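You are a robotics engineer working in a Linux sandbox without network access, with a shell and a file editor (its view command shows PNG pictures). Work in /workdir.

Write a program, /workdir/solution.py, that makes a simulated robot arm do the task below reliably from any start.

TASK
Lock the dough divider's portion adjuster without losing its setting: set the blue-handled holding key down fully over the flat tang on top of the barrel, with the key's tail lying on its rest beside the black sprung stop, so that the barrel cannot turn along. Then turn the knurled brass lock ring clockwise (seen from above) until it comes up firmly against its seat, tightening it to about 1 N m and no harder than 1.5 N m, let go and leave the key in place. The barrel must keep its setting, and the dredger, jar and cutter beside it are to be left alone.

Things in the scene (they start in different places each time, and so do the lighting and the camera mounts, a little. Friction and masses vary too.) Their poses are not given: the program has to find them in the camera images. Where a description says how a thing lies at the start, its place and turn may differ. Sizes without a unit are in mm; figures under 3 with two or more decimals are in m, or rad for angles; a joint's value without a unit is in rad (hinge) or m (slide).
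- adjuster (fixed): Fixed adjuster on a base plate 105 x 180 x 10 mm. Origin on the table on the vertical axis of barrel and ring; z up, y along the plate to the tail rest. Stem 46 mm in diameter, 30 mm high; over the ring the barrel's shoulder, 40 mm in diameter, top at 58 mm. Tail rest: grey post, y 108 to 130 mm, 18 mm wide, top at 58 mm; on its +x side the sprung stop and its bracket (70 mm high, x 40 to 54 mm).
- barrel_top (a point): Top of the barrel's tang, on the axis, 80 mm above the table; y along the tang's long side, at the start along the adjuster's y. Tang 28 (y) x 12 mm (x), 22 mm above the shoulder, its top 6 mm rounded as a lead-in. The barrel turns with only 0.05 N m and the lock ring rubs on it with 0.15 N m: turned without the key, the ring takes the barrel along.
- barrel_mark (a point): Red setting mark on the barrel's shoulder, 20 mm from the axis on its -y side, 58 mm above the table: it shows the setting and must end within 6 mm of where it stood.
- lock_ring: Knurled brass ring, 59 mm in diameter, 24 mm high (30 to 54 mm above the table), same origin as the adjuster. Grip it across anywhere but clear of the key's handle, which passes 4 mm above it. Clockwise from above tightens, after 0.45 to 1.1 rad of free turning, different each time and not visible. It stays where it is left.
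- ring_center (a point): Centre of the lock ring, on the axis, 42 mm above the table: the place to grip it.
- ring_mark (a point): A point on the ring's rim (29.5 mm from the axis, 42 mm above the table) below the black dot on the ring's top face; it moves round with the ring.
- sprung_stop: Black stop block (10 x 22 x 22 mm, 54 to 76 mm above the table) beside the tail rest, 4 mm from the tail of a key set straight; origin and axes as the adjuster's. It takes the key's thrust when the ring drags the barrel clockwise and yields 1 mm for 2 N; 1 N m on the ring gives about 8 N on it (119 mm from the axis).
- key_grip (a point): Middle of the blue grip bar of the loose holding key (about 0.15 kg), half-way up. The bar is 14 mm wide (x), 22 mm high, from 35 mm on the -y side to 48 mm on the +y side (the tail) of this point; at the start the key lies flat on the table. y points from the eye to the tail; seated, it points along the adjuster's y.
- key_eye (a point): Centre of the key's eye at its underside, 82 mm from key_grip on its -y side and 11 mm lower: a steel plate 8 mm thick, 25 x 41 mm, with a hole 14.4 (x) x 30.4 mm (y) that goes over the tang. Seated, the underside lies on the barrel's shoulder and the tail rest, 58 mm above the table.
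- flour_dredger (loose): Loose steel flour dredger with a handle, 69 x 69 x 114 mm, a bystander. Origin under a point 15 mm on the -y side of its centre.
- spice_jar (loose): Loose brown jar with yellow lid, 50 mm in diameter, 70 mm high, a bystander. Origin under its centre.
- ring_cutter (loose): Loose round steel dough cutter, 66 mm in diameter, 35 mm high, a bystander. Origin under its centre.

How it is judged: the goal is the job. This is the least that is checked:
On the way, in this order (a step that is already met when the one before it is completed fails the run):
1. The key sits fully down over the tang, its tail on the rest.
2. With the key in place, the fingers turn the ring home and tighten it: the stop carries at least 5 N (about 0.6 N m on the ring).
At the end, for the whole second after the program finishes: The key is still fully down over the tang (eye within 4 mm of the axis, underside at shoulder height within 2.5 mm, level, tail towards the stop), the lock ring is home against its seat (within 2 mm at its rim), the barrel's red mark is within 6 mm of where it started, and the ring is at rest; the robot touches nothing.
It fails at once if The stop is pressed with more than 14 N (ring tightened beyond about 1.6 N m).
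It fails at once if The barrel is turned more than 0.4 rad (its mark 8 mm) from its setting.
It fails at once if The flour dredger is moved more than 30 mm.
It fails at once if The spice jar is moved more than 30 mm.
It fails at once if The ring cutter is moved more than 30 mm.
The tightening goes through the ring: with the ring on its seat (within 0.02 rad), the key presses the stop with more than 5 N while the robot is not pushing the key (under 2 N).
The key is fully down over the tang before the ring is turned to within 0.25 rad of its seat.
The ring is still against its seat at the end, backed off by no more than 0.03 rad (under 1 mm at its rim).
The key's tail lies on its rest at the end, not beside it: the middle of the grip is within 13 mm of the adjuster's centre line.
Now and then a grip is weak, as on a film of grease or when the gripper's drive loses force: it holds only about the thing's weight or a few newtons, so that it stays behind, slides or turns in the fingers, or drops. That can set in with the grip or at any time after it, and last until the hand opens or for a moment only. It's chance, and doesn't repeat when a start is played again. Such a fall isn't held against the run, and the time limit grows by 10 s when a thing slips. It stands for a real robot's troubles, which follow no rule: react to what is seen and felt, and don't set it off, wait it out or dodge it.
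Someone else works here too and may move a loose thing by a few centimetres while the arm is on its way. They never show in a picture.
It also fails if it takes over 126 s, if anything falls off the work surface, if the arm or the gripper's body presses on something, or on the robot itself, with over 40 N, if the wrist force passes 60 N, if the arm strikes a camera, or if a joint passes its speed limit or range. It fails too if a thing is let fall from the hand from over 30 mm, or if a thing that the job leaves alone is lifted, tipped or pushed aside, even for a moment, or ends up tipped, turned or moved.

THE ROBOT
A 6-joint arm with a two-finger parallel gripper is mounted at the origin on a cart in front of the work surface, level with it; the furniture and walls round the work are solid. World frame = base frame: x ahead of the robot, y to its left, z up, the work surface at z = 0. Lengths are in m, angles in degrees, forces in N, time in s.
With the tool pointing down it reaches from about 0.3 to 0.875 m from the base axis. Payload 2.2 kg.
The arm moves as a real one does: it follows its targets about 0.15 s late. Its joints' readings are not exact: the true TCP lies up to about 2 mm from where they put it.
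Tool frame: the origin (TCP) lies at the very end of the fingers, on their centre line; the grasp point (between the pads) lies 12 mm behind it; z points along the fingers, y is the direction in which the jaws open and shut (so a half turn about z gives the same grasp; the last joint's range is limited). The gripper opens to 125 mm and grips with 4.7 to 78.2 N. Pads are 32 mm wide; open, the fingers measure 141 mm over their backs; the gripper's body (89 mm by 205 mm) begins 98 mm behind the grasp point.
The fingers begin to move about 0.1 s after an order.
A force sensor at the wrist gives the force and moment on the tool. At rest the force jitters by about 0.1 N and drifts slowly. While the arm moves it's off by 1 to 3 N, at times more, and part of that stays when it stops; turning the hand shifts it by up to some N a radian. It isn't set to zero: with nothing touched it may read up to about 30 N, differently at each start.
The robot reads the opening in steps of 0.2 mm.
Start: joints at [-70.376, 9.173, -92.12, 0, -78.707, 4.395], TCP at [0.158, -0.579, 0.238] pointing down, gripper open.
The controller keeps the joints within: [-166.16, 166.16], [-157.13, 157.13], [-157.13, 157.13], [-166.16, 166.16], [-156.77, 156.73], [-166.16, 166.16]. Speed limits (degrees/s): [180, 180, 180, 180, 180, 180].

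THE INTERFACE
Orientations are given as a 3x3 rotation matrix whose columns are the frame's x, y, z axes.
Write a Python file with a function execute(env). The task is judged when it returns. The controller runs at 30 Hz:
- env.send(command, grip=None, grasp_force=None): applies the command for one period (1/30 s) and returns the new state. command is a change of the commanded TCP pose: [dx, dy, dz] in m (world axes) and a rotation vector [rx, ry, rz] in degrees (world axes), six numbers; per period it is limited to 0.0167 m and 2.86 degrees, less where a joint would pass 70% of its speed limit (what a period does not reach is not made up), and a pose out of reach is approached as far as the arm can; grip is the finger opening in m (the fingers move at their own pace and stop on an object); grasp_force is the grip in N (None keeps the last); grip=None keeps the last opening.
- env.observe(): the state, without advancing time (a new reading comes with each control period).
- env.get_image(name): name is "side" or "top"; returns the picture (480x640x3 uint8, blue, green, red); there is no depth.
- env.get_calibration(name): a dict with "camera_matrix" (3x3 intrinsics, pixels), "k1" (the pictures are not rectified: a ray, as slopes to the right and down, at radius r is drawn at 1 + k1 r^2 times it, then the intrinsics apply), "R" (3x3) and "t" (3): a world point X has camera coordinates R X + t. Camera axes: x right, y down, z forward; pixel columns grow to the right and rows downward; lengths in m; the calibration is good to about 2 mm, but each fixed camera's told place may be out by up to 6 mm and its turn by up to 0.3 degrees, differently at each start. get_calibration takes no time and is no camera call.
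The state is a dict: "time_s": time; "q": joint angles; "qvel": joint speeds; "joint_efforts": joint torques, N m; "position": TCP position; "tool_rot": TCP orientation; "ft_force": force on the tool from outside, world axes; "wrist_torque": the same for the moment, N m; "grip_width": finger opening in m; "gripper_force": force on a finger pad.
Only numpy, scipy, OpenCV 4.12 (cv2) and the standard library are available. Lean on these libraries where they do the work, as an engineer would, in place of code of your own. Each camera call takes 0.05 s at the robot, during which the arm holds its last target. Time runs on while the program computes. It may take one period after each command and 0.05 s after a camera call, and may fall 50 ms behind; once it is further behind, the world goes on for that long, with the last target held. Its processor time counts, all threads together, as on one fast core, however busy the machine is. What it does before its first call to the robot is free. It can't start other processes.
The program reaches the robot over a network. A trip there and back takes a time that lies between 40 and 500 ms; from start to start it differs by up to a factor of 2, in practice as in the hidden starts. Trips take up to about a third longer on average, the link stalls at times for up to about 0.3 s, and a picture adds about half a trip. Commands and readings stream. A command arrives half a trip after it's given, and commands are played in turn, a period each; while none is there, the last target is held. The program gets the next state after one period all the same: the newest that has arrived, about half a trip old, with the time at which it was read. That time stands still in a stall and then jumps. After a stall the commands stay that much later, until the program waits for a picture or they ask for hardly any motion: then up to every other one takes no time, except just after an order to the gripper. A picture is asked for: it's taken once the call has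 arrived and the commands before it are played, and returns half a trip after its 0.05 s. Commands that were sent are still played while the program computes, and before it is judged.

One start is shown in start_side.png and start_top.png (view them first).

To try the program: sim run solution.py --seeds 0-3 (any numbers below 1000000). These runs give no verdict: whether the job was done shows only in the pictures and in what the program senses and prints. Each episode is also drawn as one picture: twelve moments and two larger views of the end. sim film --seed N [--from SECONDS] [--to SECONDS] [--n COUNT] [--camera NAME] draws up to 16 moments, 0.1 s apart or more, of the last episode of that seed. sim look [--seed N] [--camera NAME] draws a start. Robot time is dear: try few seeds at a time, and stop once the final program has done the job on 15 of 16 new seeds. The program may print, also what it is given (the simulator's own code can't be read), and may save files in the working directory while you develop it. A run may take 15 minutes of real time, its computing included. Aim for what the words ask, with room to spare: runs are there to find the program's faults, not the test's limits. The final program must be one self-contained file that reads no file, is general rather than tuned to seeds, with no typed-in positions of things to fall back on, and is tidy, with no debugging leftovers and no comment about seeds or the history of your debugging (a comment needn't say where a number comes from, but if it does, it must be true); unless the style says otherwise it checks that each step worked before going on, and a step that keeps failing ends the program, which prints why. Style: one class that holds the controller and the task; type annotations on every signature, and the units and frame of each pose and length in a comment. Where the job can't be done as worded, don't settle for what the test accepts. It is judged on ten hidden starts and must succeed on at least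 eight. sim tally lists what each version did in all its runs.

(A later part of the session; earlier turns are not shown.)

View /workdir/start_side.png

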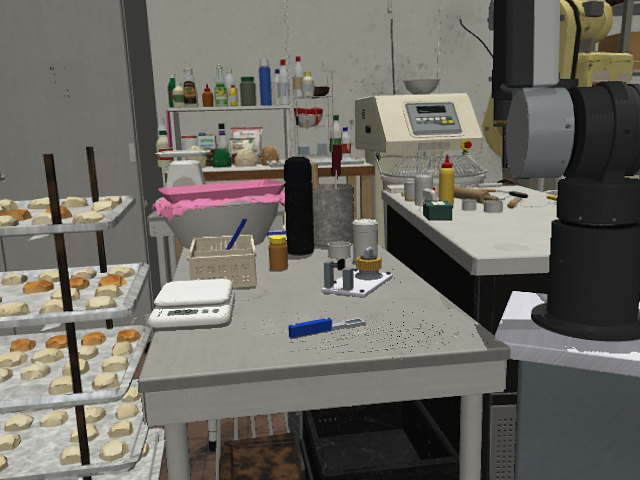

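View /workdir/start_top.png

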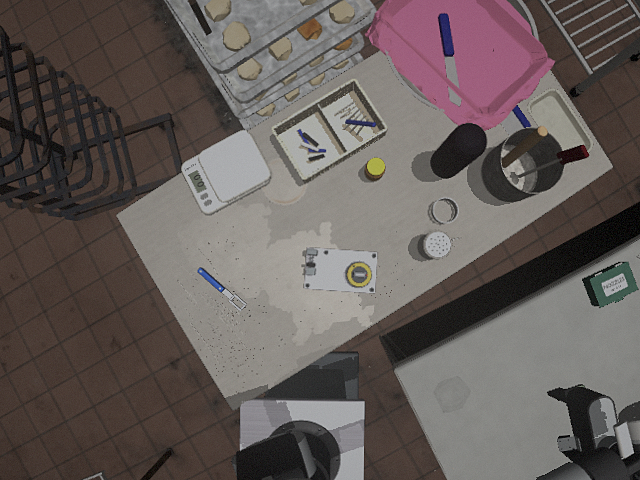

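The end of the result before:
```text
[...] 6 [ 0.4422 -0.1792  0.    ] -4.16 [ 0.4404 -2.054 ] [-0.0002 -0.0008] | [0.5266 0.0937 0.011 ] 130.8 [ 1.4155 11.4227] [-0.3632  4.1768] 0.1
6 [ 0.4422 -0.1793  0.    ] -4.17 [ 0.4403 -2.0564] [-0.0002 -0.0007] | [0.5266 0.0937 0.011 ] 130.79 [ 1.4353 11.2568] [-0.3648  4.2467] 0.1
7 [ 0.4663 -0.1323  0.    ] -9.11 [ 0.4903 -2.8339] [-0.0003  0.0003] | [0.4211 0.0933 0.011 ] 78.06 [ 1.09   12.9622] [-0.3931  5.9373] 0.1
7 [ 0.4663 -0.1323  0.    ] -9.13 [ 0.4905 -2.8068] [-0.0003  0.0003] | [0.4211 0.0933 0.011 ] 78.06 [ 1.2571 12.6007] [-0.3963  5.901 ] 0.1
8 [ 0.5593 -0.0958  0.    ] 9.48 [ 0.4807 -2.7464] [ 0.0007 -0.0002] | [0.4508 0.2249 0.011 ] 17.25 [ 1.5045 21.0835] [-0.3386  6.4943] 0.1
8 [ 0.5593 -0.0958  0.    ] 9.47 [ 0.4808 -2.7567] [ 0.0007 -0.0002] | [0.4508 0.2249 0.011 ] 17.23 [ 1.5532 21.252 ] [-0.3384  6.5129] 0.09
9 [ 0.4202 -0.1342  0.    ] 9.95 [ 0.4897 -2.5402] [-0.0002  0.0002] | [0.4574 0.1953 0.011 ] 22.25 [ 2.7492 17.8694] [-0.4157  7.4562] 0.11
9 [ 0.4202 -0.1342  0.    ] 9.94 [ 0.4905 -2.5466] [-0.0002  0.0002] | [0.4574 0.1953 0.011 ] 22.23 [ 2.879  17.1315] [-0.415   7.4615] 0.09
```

```bash
cd /workdir; (sed '/^if __name__/,$d' dev/base.py; cat <<'E'
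import pickle,os
class X:
    def __init__(s,env):
        s.env=env; s.s=env.observe(); s.p=s.s['position'].copy(); R=s.s['tool_rot']; s.yaw=np.arctan2(R[1,0],R[0,0]); s.R=R.copy(); s.log=[]; s.tag=''; s.pics={}
    def step(s,p=None,yaw=None,grip=None,force=None):
        p=s.p if p is None else p; yaw=s.yaw if yaw is None else yaw
        R=rot_z(yaw)@np.diag([1,-1,-1.]); rv=Rotation.from_matrix(R@s.R.T).as_rotvec(degrees=True)
        s.s=s.env.send(np.r_[p-s.p,rv],grip,force); s.p=np.array(p); s.yaw=yaw; s.R=R
        s.log.append(dict(s.s,cp=s.p,cy=yaw,tag=s.tag))
    def wait(s,t,**k):
        for i in range(int(t*30)): s.step(**k); k={}
    def move(s,p,yaw=None,v=.3,w=1.3):
        yaw=s.yaw if yaw is None else yaw; p0,y0=s.p,s.yaw; p=np.array(p)
        T=max(1.57*np.linalg.norm(p-p0)/v,1.57*abs(yaw-y0)/w,.4); n=int(T*30)+1
        for i in range(1,n+1):
            u=.5-.5*np.cos(np.pi*i/n); s.step(p0+u*(p-p0),y0+u*(yaw-y0))
    def pic(s,n):
        for c in('top','side'): s.pics[n+'_'+c]=s.env.get_image(c)
def execute(env):
    np.set_printoptions(precision=4,suppress=True)
    x=X(env); cal=env.get_calibration('top'); x.pic('0'); img=x.pics['0_top'].astype(np.float32)
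    a,ay,_=find_adjuster(img,cal); k,ky,_=find_key(img,cal); print(a,ay,k,ky)
    try:
        x.tag='go'; x.step(grip=.1)
        yaw=ay-np.pi/2-np.pi/4
        x.move([a[0],a[1],.22],yaw); x.wait(.7); print('err',x.s['position']-x.p,x.s['tool_rot'][:,2])
        x.move([a[0],a[1],.032],v=.15); x.wait(.8); print('err',x.s['position']-x.p,x.s['tool_rot'][:,2])
        c=a.copy()
        for i in range(3):
            x.tag=f'probe{i}'; f0=x.s['ft_force']
            x.wait(2,grip=.04,force=5); ax=x.s['tool_rot'][:,1]; f=(x.s['ft_force']-f0)@ax; w=x.s['grip_width']
            off=-np.sign(f)*(w-.059)/2; print('probe',w,x.s['ft_force']-f0,f,off,x.s['position']-x.p,x.s['gripper_force'])
            c=c+ax*((x.s['position']-c)@ax+off); 
            x.wait(.7,grip=.09)
            if i<2: x.move([c[0],c[1],.032],x.yaw+(np.pi/2 if i==0 else -np.pi/4)); x.wait(.7)
        e=c-a; e[2]=0; print('cam err',e)
        x.tag='tokey'; x.move([c[0],c[1],.15]); x.step(grip=.05)
        g=k+e+rot_z(ky)@[0,-.012,0]
        q1=np.arctan2(g[1],g[0]); yaw=min((ky+np.pi/2+n*np.pi for n in range(-4,4)),key=lambda y:abs(y-q1)); n=round((yaw-ky-np.pi/2)/np.pi)
        x.move([g[0],g[1],.08],yaw); x.wait(.3); x.pic('1')
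        x.move([g[0],g[1],.005],v=.08); x.wait(.6); x.tag='grasp'; x.wait(1.5,grip=0,force=50); x.pic('2'); print('grasp',x.s['grip_width'],x.s['position']-x.p)
        x.tag='lift'; x.move([g[0],g[1],.04],v=.08); x.wait(.8); x.pic('3')
        x.move([g[0],g[1],.1])
        h=c+rot_z(ay)@[0,.07,0]; yaw=ay+(np.pi/2 if n%2==0 else -np.pi/2)
        x.tag='carry'; x.move([h[0],h[1],.1],yaw); x.wait(.5);x.move([h[0],h[1],.09]); x.wait(.7); x.pic('4'); print('err',x.s['position']-x.p)
        x.tag='ins'; f0=x.s['ft_force']
        while x.p[2]>.060 and np.linalg.norm(x.s['ft_force']-f0)<3.5: x.step(x.p-[0,0,.004/30])
        x.wait(1); print('end',x.p,x.s['position'],x.s['ft_force']-f0); x.pic('5')
        x.tag='rel'; x.wait(1,grip=.04); x.move(x.p+[0,0,.08]); x.wait(.3); x.pic('6')
    finally:
        pickle.dump((x.log,x.pics,cal,env.get_calibration('side')),open('/workdir/data/exp.pkl','wb'))
E
) > dev/exp.py; sim run dev/exp.py --seeds 0; ls pics; python3 -c "import matplotlib"
```

```text
seed 0: ran (49.85 s, 0.14 s of it while the program computed)
  peaks (forces smoothed over 0.04 s; joint_speed as a share of its limit): {'wrist_N': 13.67, 'joint_speed': 0.41}
  printed:
    [ 0.5847 -0.1338  0.    ] -0.2930937428215422 [0.5454 0.2992 0.011 ] 3.243561793763482
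    err [ 0.0006 -0.0057  0.0056] [-0.01   -0.0039 -0.9999]
    err [ 0.0011 -0.0053  0.0059] [-0.0096 -0.0037 -0.9999]
    probe 0.060479 [-4.5362  8.6051  7.0888] 9.79759752165376 -0.0007395000000000006 [-0.0016 -0.0012  0.0052] 4.998309463262558
    probe 0.058903 [-2.9579 -0.8158  2.5831] 2.9970985607483502 4.849999999999993e-05 [ 0.0006 -0.0054  0.0056] 4.9986159056425095
    probe 0.058903 [-3.8905  3.0891  0.478 ] 4.62049856934131 4.849999999999993e-05 [-0.0021 -0.0045  0.005 ] 4.998465366661549
    cam err [-0.0027 -0.0013  0.    ]
    grasp 0.01379 [ 0.0009 -0.0052  0.0056]
    err [ 0.0011 -0.0053  0.0058]
    end [ 0.6023 -0.068   0.0823] [ 0.6037 -0.0734  0.0898] [-2.1363  1.5022 11.1725]
seed 0 drawn, picture: /workdir/pics/film_11_0.png
1 run
film_11_0.png
look_1.png
look_2.png
m.png
z.png
z2.png
Traceback (most recent call last):
  File "<string>", line 1, in <module>
    import matplotlib
ModuleNotFoundError: No module named 'matplotlib'
```

```bash
cd /workdir; cat > dev/show.py <<'E'
import pickle,numpy as np,cv2
np.set_printoptions(precision=2,suppress=True,linewidth=200)
log,pics,ct,cs=pickle.load(open('data/exp.pkl','rb'))
def row(l): print(l['tag'],round(l['time_s'],2),(l['cp']*1000),(l['position']-l['cp'])*1000,l['ft_force'],l['wrist_torque'],round(l['grip_width']*1000,1),round(l['gripper_force'],1))
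for i,l in enumerate(log):
    t=l['tag']
    if (t=='go' and i%10==0) or (t in('probe0',) and i%3==0) or (t in('probe1','probe2','grasp','lift') and i%8==0) or (t=='ins' and i%3==0): row(l)
T=[cv2.resize(pics[n+'_top'][130:330,160:420],None,fx=2.5,fy=2.5) for n in '1456']
S=[cv2.resize(pics[n+'_side'][170:370,180:440],None,fx=2.5,fy=2.5) for n in '1345']
cv2.imwrite('pics/m.png',np.vstack([np.hstack(T[:2]),np.hstack(T[2:]),np.hstack(S[:2]),np.hstack(S[2:])]))
E
python3 dev/show.py
```

View /workdir/pics/m.png

View /workdir/pics/film_11_0.png

```text
go 1.05 [ 156.76 -573.68  232.88] [-0.03  0.01 -0.05] [  3.6    7.1  -12.36] [ 0.26 -0.    0.08] 125.1 0.0
go 1.38 [ 167.89 -562.24  232.54] [-11.16 -11.42   0.3 ] [  3.63   7.18 -12.28] [ 0.25 -0.01  0.07] 125.1 0.0
go 1.72 [ 200.11 -529.12  231.57] [-39.12 -44.6    5.95] [  3.72   7.76 -12.41] [0.25 0.04 0.08] 100.3 0.0
go 2.05 [ 250.06 -477.77  230.07] [-65.19 -72.61   7.32] [  5.21   7.06 -12.25] [0.26 0.02 0.08] 100.1 0.0
go 2.38 [ 312.57 -413.51  228.19] [-85.02 -93.26   8.35] [  4.13   5.71 -13.21] [ 0.27 -0.03  0.09] 100.1 0.0
go 2.72 [ 381.12 -343.03  226.13] [ -95.87 -104.73    9.07] [  6.79   8.06 -14.06] [ 0.28 -0.07  0.08] 100.1 0.0
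go 3.05 [ 448.6  -273.67  224.1 ] [ -96.66 -105.85    9.27] [  6.79   3.88 -10.75] [ 0.28 -0.14  0.09] 100.1 0.0
go 3.38 [ 507.97 -212.63  222.31] [-88.81 -95.58   8.15] [  7.87   3.78 -13.4 ] [ 0.27 -0.21  0.08] 100.1 0.0
go 3.72 [ 553.08 -166.26  220.95] [-70.64 -77.13   7.56] [  8.38   2.48 -12.35] [ 0.26 -0.25  0.09] 100.1 0.0
go 4.05 [ 579.23 -139.38  220.16] [-44.18 -50.86   6.43] [  9.78   1.85 -12.09] [ 0.23 -0.29  0.11] 100.1 0.0
go 4.38 [ 584.7  -133.75  220.  ] [-14.92 -20.4    5.17] [  8.31   2.18 -12.58] [ 0.21 -0.31  0.08] 100.1 0.0
go 4.72 [ 584.7  -133.75  220.  ] [-0.34 -6.02  5.26] [  9.47   0.87 -12.39] [ 0.2  -0.32  0.08] 100.1 0.0
go 5.05 [ 584.7  -133.75  219.49] [ 0.66 -5.65  6.17] [  9.13   0.68 -12.48] [ 0.17 -0.29  0.09] 100.1 0.0
go 5.38 [ 584.7  -133.75  202.05] [ 0.87 -5.29 23.57] [  9.39   0.79 -12.42] [ 0.17 -0.29  0.1 ] 100.1 0.0
go 5.72 [ 584.7  -133.75  164.23] [ 1.68 -5.39 54.58] [  9.66  -0.17 -11.58] [ 0.16 -0.3   0.1 ] 100.1 0.0
go 6.05 [ 584.7  -133.75  116.17] [ 0.97 -5.21 71.55] [  9.41   0.74 -11.95] [ 0.18 -0.3   0.09] 100.1 0.0
go 6.38 [ 584.7  -133.75   70.75] [ 0.94 -5.15 72.06] [  9.24   0.33 -12.4 ] [ 0.16 -0.3   0.09] 100.1 0.0
go 6.72 [ 584.7  -133.75   40.13] [ 0.94 -5.09 54.86] [ 10.14   0.04 -11.65] [ 0.18 -0.28  0.1 ] 100.1 0.0
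go 7.04 [ 584.7  -133.75   32.  ] [ 0.87 -5.05 25.75] [  9.38   0.35 -12.26] [ 0.17 -0.3   0.1 ] 100.1 0.0
go 7.38 [ 584.7  -133.75   32.  ] [ 0.82 -5.23  7.04] [  9.36   0.69 -12.6 ] [ 0.18 -0.3   0.09] 100.1 0.0
go 7.72 [ 584.7  -133.75   32.  ] [ 1.18 -5.28  6.01] [  9.62   0.92 -12.48] [ 0.17 -0.3   0.09] 100.1 0.0
probe0 7.85 [ 584.7  -133.75   32.  ] [ 1.01 -5.27  5.81] [  9.51   0.78 -12.48] [ 0.17 -0.3   0.09] 100.1 0.0
probe0 7.95 [ 584.7  -133.75   32.  ] [ 0.96 -5.27  5.72] [  9.58   0.89 -12.44] [ 0.17 -0.3   0.09] 100.1 0.0
probe0 8.05 [ 584.7  -133.75   32.  ] [ 0.93 -5.28  5.68] [  9.57   0.99 -12.59] [ 0.17 -0.31  0.09] 100.1 0.0
probe0 8.15 [ 584.7  -133.75   32.  ] [ 0.89 -5.27  5.64] [  9.51   0.94 -12.39] [ 0.17 -0.3   0.09] 100.1 0.0
probe0 8.25 [ 584.7  -133.75   32.  ] [ 0.9  -5.27  5.66] [  9.55   0.73 -12.26] [ 0.17 -0.31  0.09] 98.1 0.0
probe0 8.35 [ 584.7  -133.75   32.  ] [ 0.89 -5.25  5.62] [  9.43   0.74 -12.21] [ 0.16 -0.3   0.09] 76.6 0.0
probe0 8.45 [ 584.7  -133.75   32.  ] [-1.67 -0.91  5.3 ] [ 2.79 11.19 -7.39] [2.6  1.29 0.11] 59.9 5.2
probe0 8.55 [ 584.7  -133.75   32.  ] [-1.42 -1.58  5.25] [ 5.65  9.58 -5.67] [2.69 0.74 0.  ] 61.3 5.0
probe0 8.64 [ 584.7  -133.75   32.  ] [-1.69 -1.    5.21] [ 4.56  9.37 -4.94] [2.64 0.99 0.04] 60.1 5.0
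probe0 8.75 [ 584.7  -133.75   32.  ] [-1.64 -1.08  5.22] [ 5.11  9.84 -5.18] [2.61 0.96 0.05] 60.3 5.0
probe0 8.85 [ 584.7  -133.75   32.  ] [-1.52 -1.34  5.23] [ 5.21  9.44 -5.67] [2.57 0.85 0.03] 60.9 5.0
probe0 8.95 [ 584.7  -133.75   32.  ] [-1.63 -1.05  5.23] [ 4.41  9.79 -5.21] [2.61 0.98 0.04] 60.3 5.0
probe0 9.05 [ 584.7  -133.75   32.  ] [-1.57 -1.22  5.23] [ 4.83  9.29 -5.29] [2.59 0.91 0.05] 60.5 5.0
probe0 9.15 [ 584.7  -133.75   32.  ] [-1.58 -1.24  5.23] [ 5.1   9.41 -5.34] [2.58 0.91 0.04] 60.5 5.0
probe0 9.24 [ 584.7  -133.75   32.  ] [-1.62 -1.15  5.22] [ 4.75  9.75 -5.24] [2.61 0.95 0.05] 60.3 5.0
probe0 9.35 [ 584.7  -133.75   32.  ] [-1.56 -1.23  5.23] [ 5.14  9.45 -5.37] [2.58 0.91 0.03] 60.5 5.0
probe0 9.45 [ 584.7  -133.75   32.  ] [-1.61 -1.15  5.21] [ 4.95  9.63 -5.31] [2.59 0.93 0.04] 60.5 5.0
probe0 9.55 [ 584.7  -133.75   32.  ] [-1.58 -1.15  5.23] [ 4.96  9.64 -5.29] [2.6  0.93 0.04] 60.5 5.0
probe0 9.65 [ 584.7  -133.75   32.  ] [-1.59 -1.18  5.23] [ 4.98  9.33 -5.23] [2.58 0.91 0.04] 60.5 5.0
probe0 9.75 [ 584.7  -133.75   32.  ] [-1.58 -1.16  5.23] [ 4.79  9.42 -5.29] [2.6  0.93 0.03] 60.5 5.0
probe0 9.84 [ 584.7  -133.75   32.  ] [-1.57 -1.19  5.26] [ 4.98  9.39 -5.27] [2.59 0.93 0.04] 60.5 5.0
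probe0 9.95 [ 584.7  -133.75   32.  ] [-1.58 -1.19  5.23] [ 4.97  9.55 -5.2 ] [2.59 0.92 0.03] 60.5 5.0
probe0 10.05 [ 584.7  -133.75   32.  ] [-1.58 -1.18  5.24] [ 4.87  9.45 -5.39] [2.59 0.92 0.04] 60.5 5.0
probe0 10.15 [ 584.7  -133.75   32.  ] [-1.61 -1.18  5.23] [ 4.96  9.52 -5.38] [2.59 0.92 0.03] 60.5 5.0
probe0 10.25 [ 584.7  -133.75   32.  ] [-1.1  -1.94  5.25] [ 5.28  5.55 -8.54] [1.15 0.46 0.11] 62.4 1.9
probe0 10.35 [ 584.7  -133.75   32.  ] [ 0.79 -5.2   5.46] [  8.99  -0.79 -12.44] [ 0.07 -0.26  0.09] 82.5 0.0
probe0 10.45 [ 584.7  -133.75   32.  ] [ 0.77 -4.7   5.33] [  9.03   1.14 -12.79] [ 0.17 -0.28  0.09] 89.0 0.0
probe0 10.55 [ 584.7  -133.76   32.  ] [ 0.87 -4.59  5.36] [  9.61   1.38 -12.27] [ 0.23 -0.28  0.09] 89.8 0.0
probe0 10.65 [ 584.71 -133.77   32.  ] [ 0.78 -5.07  5.35] [  9.54   0.28 -12.22] [ 0.11 -0.3   0.09] 90.0 0.0
probe0 10.75 [ 584.72 -133.78   32.  ] [ 0.8  -4.97  5.36] [  9.29   0.82 -12.27] [ 0.19 -0.3   0.08] 90.0 0.0
probe0 10.84 [ 584.73 -133.81   32.  ] [ 0.72 -5.16  5.36] [  9.45   0.73 -12.45] [ 0.17 -0.29  0.09] 90.0 0.0
probe0 10.94 [ 584.75 -133.84   32.  ] [ 0.67 -5.25  5.35] [  9.53   0.56 -12.5 ] [ 0.17 -0.29  0.08] 90.0 0.0
probe0 11.05 [ 584.77 -133.87   32.  ] [ 0.6  -5.23  5.35] [  9.92   0.99 -12.44] [ 0.18 -0.3   0.1 ] 90.0 0.0
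probe0 11.15 [ 584.79 -133.92   32.  ] [ 0.62 -5.21  5.37] [  8.89   1.13 -12.8 ] [ 0.19 -0.3   0.08] 90.0 0.0
probe0 11.25 [ 584.81 -133.96   32.  ] [ 0.58 -5.15  5.37] [  9.32   1.69 -12.29] [ 0.19 -0.29  0.09] 90.0 0.0
probe0 11.35 [ 584.84 -134.01   32.  ] [ 0.68 -5.28  5.31] [  8.85   1.66 -12.15] [ 0.22 -0.27  0.08] 90.0 0.0
probe0 11.45 [ 584.86 -134.06   32.  ] [ 0.33 -5.5   4.92] [  9.02   1.88 -13.6 ] [ 0.21 -0.25  0.08] 90.0 0.0
probe0 11.55 [ 584.89 -134.1    32.  ] [ 0.1  -5.68  4.63] [  8.64   3.02 -12.68] [ 0.24 -0.24  0.08] 90.0 0.0
probe0 11.65 [ 584.91 -134.15   32.  ] [ 0.07 -5.93  4.65] [  9.     3.67 -11.34] [ 0.26 -0.23  0.08] 90.0 0.0
probe0 11.75 [ 584.94 -134.19   32.  ] [ 0.04 -6.14  4.67] [  8.42   3.24 -12.2 ] [ 0.26 -0.19  0.09] 90.0 0.0
probe0 11.85 [ 584.96 -134.23   32.  ] [-0.02 -6.31  4.66] [  7.     4.43 -11.74] [ 0.28 -0.17  0.07] 90.0 0.0
probe0 11.94 [ 584.98 -134.27   32.  ] [-0.04 -6.44  4.67] [  8.01   5.44 -12.59] [ 0.3  -0.14  0.08] 90.0 0.0
probe0 12.05 [ 584.99 -134.3    32.  ] [-0.03 -6.52  4.69] [  6.16   6.67 -13.45] [ 0.29 -0.1   0.08] 90.0 0.0
probe0 12.15 [ 585.   -134.32   32.  ] [-0.02 -6.52  4.71] [  6.37   6.52 -12.67] [ 0.3  -0.07  0.07] 90.0 0.0
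probe0 12.25 [ 585.01 -134.33   32.  ] [-0.01 -6.52  4.71] [  4.81   8.02 -12.49] [ 0.3  -0.04  0.09] 90.0 0.0
probe0 12.35 [ 585.02 -134.34   32.  ] [ 0.03 -6.5   4.71] [  4.59   7.89 -12.84] [ 0.29 -0.01  0.08] 90.0 0.0
probe0 12.45 [ 585.02 -134.34   32.  ] [ 0.09 -6.49  4.74] [  2.31   7.61 -11.71] [0.29 0.01 0.07] 90.0 0.0
probe0 12.55 [ 585.02 -134.34   32.  ] [ 0.11 -6.52  4.76] [  2.72   8.14 -11.9 ] [0.28 0.02 0.09] 90.0 0.0
probe0 12.65 [ 585.02 -134.34   32.  ] [ 0.12 -6.52  4.75] [  2.56   7.68 -12.17] [0.28 0.03 0.08] 90.0 0.0
probe0 12.75 [ 585.02 -134.34   32.  ] [ 0.2  -6.52  4.79] [  1.72   7.3  -12.01] [0.27 0.04 0.08] 90.0 0.0
probe0 12.85 [ 585.02 -134.34   32.  ] [ 0.23 -6.54  4.92] [  1.93   7.51 -12.38] [0.27 0.03 0.08] 90.0 0.0
probe0 12.95 [ 585.02 -134.34   32.  ] [ 0.43 -6.56  5.26] [  2.02   7.14 -12.29] [0.25 0.04 0.06] 90.0 0.0
probe0 13.05 [ 585.02 -134.34   32.  ] [ 0.65 -6.06  5.45] [  2.2    7.3  -12.29] [0.26 0.04 0.08] 90.0 0.0
probe1 13.32 [ 585.02 -134.34   32.  ] [ 0.87 -5.37  5.63] [  2.27   7.19 -12.42] [0.26 0.05 0.08] 90.0 0.0
probe1 13.58 [ 585.02 -134.34   32.  ] [ 0.86 -5.24  5.6 ] [  2.03   7.5  -12.32] [0.27 0.05 0.06] 82.3 0.0
probe1 13.85 [ 585.02 -134.34   32.  ] [ 0.57 -5.38  5.65] [  1.1    7.06 -11.25] [0.15 0.38 0.07] 58.9 5.0
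probe1 14.12 [ 585.02 -134.34   32.  ] [ 0.58 -5.39  5.65] [  1.17   6.71 -11.13] [0.1  0.38 0.08] 58.9 5.0
probe1 14.38 [ 585.02 -134.34   32.  ] [ 0.59 -5.38  5.64] [  0.43   6.65 -10.75] [0.04 0.54 0.08] 58.9 5.0
probe1 14.65 [ 585.02 -134.34   32.  ] [ 0.6  -5.4   5.64] [  0.06   6.57 -10.22] [0.02 0.65 0.08] 58.9 5.0
probe1 14.92 [ 585.02 -134.34   32.  ] [ 0.59 -5.37  5.62] [-0.15  6.45 -9.89] [-0.02  0.76  0.09] 58.9 5.0
probe1 15.18 [ 585.02 -134.34   32.  ] [ 0.59 -5.41  5.64] [-0.48  6.62 -9.67] [-0.02  0.79  0.09] 58.9 5.0
probe1 15.45 [ 585.02 -134.34   32.  ] [ 0.59 -5.41  5.63] [-0.29  6.61 -9.65] [-0.02  0.8   0.09] 58.9 5.0
probe1 15.72 [ 585.02 -134.34   32.  ] [ 2.24 -5.    5.51] [  2.35   7.39 -12.25] [0.26 0.07 0.07] 87.9 0.0
probe1 15.98 [ 584.82 -134.45   32.  ] [ 2.47 -4.84  5.58] [  2.18   7.64 -12.4 ] [0.26 0.06 0.08] 90.0 0.0
probe1 16.25 [ 584.12 -134.82   32.  ] [ 3.21 -4.42  5.57] [  2.34   7.38 -12.46] [0.28 0.05 0.07] 90.0 0.0
probe1 16.52 [ 583.38 -135.22   32.  ] [ 3.51 -4.    5.55] [  2.76   8.33 -11.92] [0.28 0.03 0.09] 90.0 0.0
probe1 16.78 [ 583.12 -135.36   32.  ] [ 2.48 -3.82  5.59] [  4.73   7.18 -12.09] [ 0.3  -0.04  0.08] 90.0 0.0
probe1 17.05 [ 583.12 -135.36   32.  ] [ 1.31 -3.66  5.17] [  7.19   5.38 -11.91] [ 0.3  -0.12  0.08] 90.0 0.0
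probe1 17.32 [ 583.12 -135.36   32.  ] [ 1.05 -3.8   5.37] [  7.1    5.56 -12.52] [ 0.29 -0.14  0.09] 90.0 0.0
probe2 17.58 [ 583.12 -135.36   32.  ] [ 1.02 -4.7   5.51] [  7.04   5.52 -12.72] [ 0.28 -0.14  0.09] 90.0 0.0
probe2 17.85 [ 583.12 -135.36   32.  ] [ 0.91 -5.21  5.58] [  6.99   5.7  -12.9 ] [ 0.29 -0.14  0.09] 90.0 0.0
probe2 18.12 [ 583.12 -135.36   32.  ] [-2.14 -4.47  4.91] [ 2.72  8.32 -8.26] [0.93 0.83 0.08] 58.9 5.3
probe2 18.38 [ 583.12 -135.36   32.  ] [-2.16 -4.49  4.96] [  3.32   7.83 -11.8 ] [0.79 0.86 0.09] 58.9 5.0
probe2 18.65 [ 583.12 -135.36   32.  ] [-2.15 -4.48  4.98] [  3.27   8.24 -12.28] [0.95 0.81 0.07] 58.9 5.0
probe2 18.92 [ 583.12 -135.36   32.  ] [-2.14 -4.5   4.98] [  3.19   8.61 -12.22] [1.03 0.81 0.07] 58.9 5.0
probe2 19.18 [ 583.12 -135.36   32.  ] [-2.13 -4.46  4.99] [  3.23   8.58 -12.02] [1.09 0.79 0.07] 58.9 5.0
probe2 19.45 [ 583.12 -135.36   32.  ] [-2.15 -4.5   4.97] [  3.18   8.72 -12.06] [1.08 0.79 0.07] 58.9 5.0
probe2 19.72 [ 583.12 -135.36   32.  ] [-2.18 -4.5   4.95] [  3.24   8.74 -12.  ] [1.08 0.79 0.06] 58.9 5.0
probe2 19.98 [ 583.12 -135.36   32.  ] [ 0.49 -6.38  6.14] [  7.93   4.25 -11.82] [ 0.19 -0.26  0.1 ] 74.1 0.0
grasp 28.82 [541.53 309.9    5.  ] [ 1.14 -5.1   6.02] [ -0.15  -5.96 -12.43] [-0.2  -0.11  0.06] 50.0 0.0
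grasp 29.09 [541.53 309.9    5.  ] [ 1.07 -5.13  5.84] [  0.06  -5.95 -12.43] [-0.22 -0.11  0.06] 48.1 0.0
grasp 29.36 [541.53 309.9    5.  ] [ 0.83 -5.22  5.63] [  0.07  -6.13 -12.13] [-0.18 -0.15  0.06] 13.8 50.0
grasp 29.62 [541.53 309.9    5.  ] [ 0.81 -5.25  5.61] [  0.12  -5.8  -12.34] [-0.17 -0.11  0.06] 13.8 50.0
grasp 29.89 [541.53 309.9    5.  ] [ 0.84 -5.26  5.61] [  0.02  -5.97 -11.55] [-0.18 -0.07  0.05] 13.8 50.0
lift 31.36 [541.53 309.9    5.2 ] [ 0.82 -5.28  5.4 ] [ -0.03  -5.93 -11.29] [-0.19 -0.07  0.05] 13.8 50.0
lift 31.62 [541.53 309.9   18.61] [ 0.81 -5.26 -8.01] [ -0.13  -5.9  -11.34] [-0.19 -0.06  0.06] 13.8 50.0
lift 31.89 [541.53 309.9   36.96] [  0.33  -5.57 -26.13] [  0.19  -5.64 -14.58] [-0.18 -0.17  0.04] 13.8 50.0
lift 32.16 [541.53 309.9   40.  ] [ -0.05  -5.73 -12.37] [ -0.12  -5.66 -12.9 ] [-0.21 -0.11  0.05] 13.8 50.0
lift 32.42 [541.53 309.9   40.  ] [ 1.11 -4.87  3.86] [ -0.23  -6.07 -12.85] [-0.21 -0.13  0.06] 13.8 50.0
lift 32.68 [541.53 309.9   40.  ] [ 0.41 -5.31  5.08] [ -0.04  -6.25 -13.57] [-0.22 -0.12  0.06] 13.8 50.0
lift 34.08 [541.53 309.9   52.96] [ 0.8  -5.33 -7.35] [ -0.05  -6.   -13.63] [-0.21 -0.11  0.06] 13.8 50.0
lift 34.33 [541.53 309.9   99.13] [  0.78  -5.31 -53.53] [  0.01  -5.98 -13.71] [-0.22 -0.12  0.05] 13.8 50.0
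ins 41.48 [602.26 -68.02  89.73] [ 0.99 -5.3   5.88] [  7.26   6.07 -13.63] [ 0.31 -0.16  0.09] 13.8 50.0
ins 41.58 [602.26 -68.02  89.33] [ 1.01 -5.28  6.28] [  7.01   5.7  -13.76] [ 0.3  -0.16  0.07] 13.8 50.0
ins 41.68 [602.26 -68.02  88.93] [ 1.   -5.31  6.67] [  6.96   5.97 -13.54] [ 0.3  -0.14  0.08] 13.8 50.0
ins 41.78 [602.26 -68.02  88.53] [ 0.98 -5.27  7.06] [  7.15   5.84 -13.62] [ 0.3  -0.15  0.09] 13.8 50.0
ins 41.88 [602.26 -68.02  88.13] [ 0.96 -5.3   7.45] [  7.04   5.83 -13.52] [ 0.3  -0.16  0.08] 13.8 50.0
ins 41.98 [602.26 -68.02  87.73] [ 0.88 -5.28  7.58] [  7.24   5.69 -13.76] [ 0.3  -0.16  0.07] 13.8 50.0
ins 42.08 [602.26 -68.02  87.33] [ 0.94 -5.29  7.71] [  7.4    5.69 -13.65] [ 0.3  -0.16  0.09] 13.8 50.0
ins 42.18 [602.26 -68.02  86.93] [ 0.88 -5.27  7.62] [  7.31   5.62 -13.61] [ 0.3  -0.16  0.08] 13.8 50.0
ins 42.27 [602.26 -68.02  86.53] [ 0.85 -5.27  7.57] [  7.27   5.47 -13.68] [ 0.3  -0.14  0.07] 13.8 50.0
ins 42.38 [602.26 -68.02  86.13] [ 0.88 -5.27  7.53] [  6.96   5.6  -13.68] [ 0.3  -0.14  0.09] 13.8 50.0
ins 42.48 [602.26 -68.02  85.73] [ 0.87 -5.29  7.52] [  7.31   5.35 -13.71] [ 0.3  -0.16  0.08] 13.8 50.0
ins 42.58 [602.26 -68.02  85.33] [ 0.88 -5.28  7.52] [  7.1    5.5  -13.47] [ 0.3  -0.16  0.09] 13.8 50.0
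ins 42.67 [602.26 -68.02  84.93] [ 0.87 -5.27  7.54] [  7.34   5.67 -13.47] [ 0.3  -0.15  0.08] 13.8 50.0
ins 42.78 [602.26 -68.02  84.53] [ 0.88 -5.25  7.53] [  7.36   5.65 -13.6 ] [ 0.29 -0.15  0.08] 13.8 50.0
ins 42.88 [602.26 -68.02  84.13] [ 0.89 -5.26  7.53] [  7.21   5.76 -13.67] [ 0.3  -0.15  0.08] 13.8 50.0
ins 42.98 [602.26 -68.02  83.73] [ 0.86 -5.26  7.53] [  7.34   5.72 -13.48] [ 0.3  -0.15  0.09] 13.8 50.0
ins 43.08 [602.26 -68.02  83.33] [ 0.86 -5.26  7.51] [  7.09   5.66 -13.48] [ 0.3  -0.14  0.08] 13.8 50.0
ins 43.18 [602.26 -68.02  82.93] [ 0.88 -5.26  7.64] [  6.89   5.9  -12.49] [ 0.27 -0.08  0.07] 13.8 50.0
ins 43.28 [602.26 -68.02  82.53] [ 1.01 -5.32  7.96] [  6.7    5.83 -11.06] [0.26 0.02 0.04] 13.8 50.0
ins 43.38 [602.26 -68.02  82.27] [ 1.11 -5.33  8.09] [ 6.45  6.52 -9.59] [0.23 0.14 0.04] 13.8 50.0
ins 43.48 [602.26 -68.02  82.27] [ 1.24 -5.35  7.94] [ 6.15  6.56 -7.2 ] [ 0.19  0.28 -0.  ] 13.8 50.0
ins 43.58 [602.26 -68.02  82.27] [ 1.24 -5.32  7.76] [ 5.7   6.94 -5.38] [ 0.19  0.42 -0.04] 13.8 50.0
ins 43.68 [602.26 -68.02  82.27] [ 1.42 -5.41  7.69] [ 5.34  6.93 -4.08] [ 0.12  0.48 -0.03] 13.8 50.0
ins 43.77 [602.26 -68.02  82.27] [ 1.47 -5.4   7.6 ] [ 5.37  7.11 -2.85] [ 0.09  0.58 -0.04] 13.8 50.0
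ins 43.88 [602.26 -68.02  82.27] [ 1.46 -5.43  7.55] [ 5.05  7.26 -2.37] [ 0.11  0.63 -0.05] 13.8 50.0
ins 43.98 [602.26 -68.02  82.27] [ 1.48 -5.42  7.57] [ 5.14  7.14 -2.6 ] [ 0.09  0.64 -0.06] 13.8 50.0
ins 44.08 [602.26 -68.02  82.27] [ 1.48 -5.43  7.57] [ 5.07  7.03 -2.49] [ 0.1   0.65 -0.07] 13.8 50.0
ins 44.17 [602.26 -68.02  82.27] [ 1.5  -5.45  7.57] [ 5.21  7.44 -2.35] [ 0.09  0.64 -0.06] 13.8 50.0
ins 44.28 [602.26 -68.02  82.27] [ 1.48 -5.41  7.56] [ 5.11  7.39 -2.51] [ 0.08  0.65 -0.06] 13.8 50.0
```

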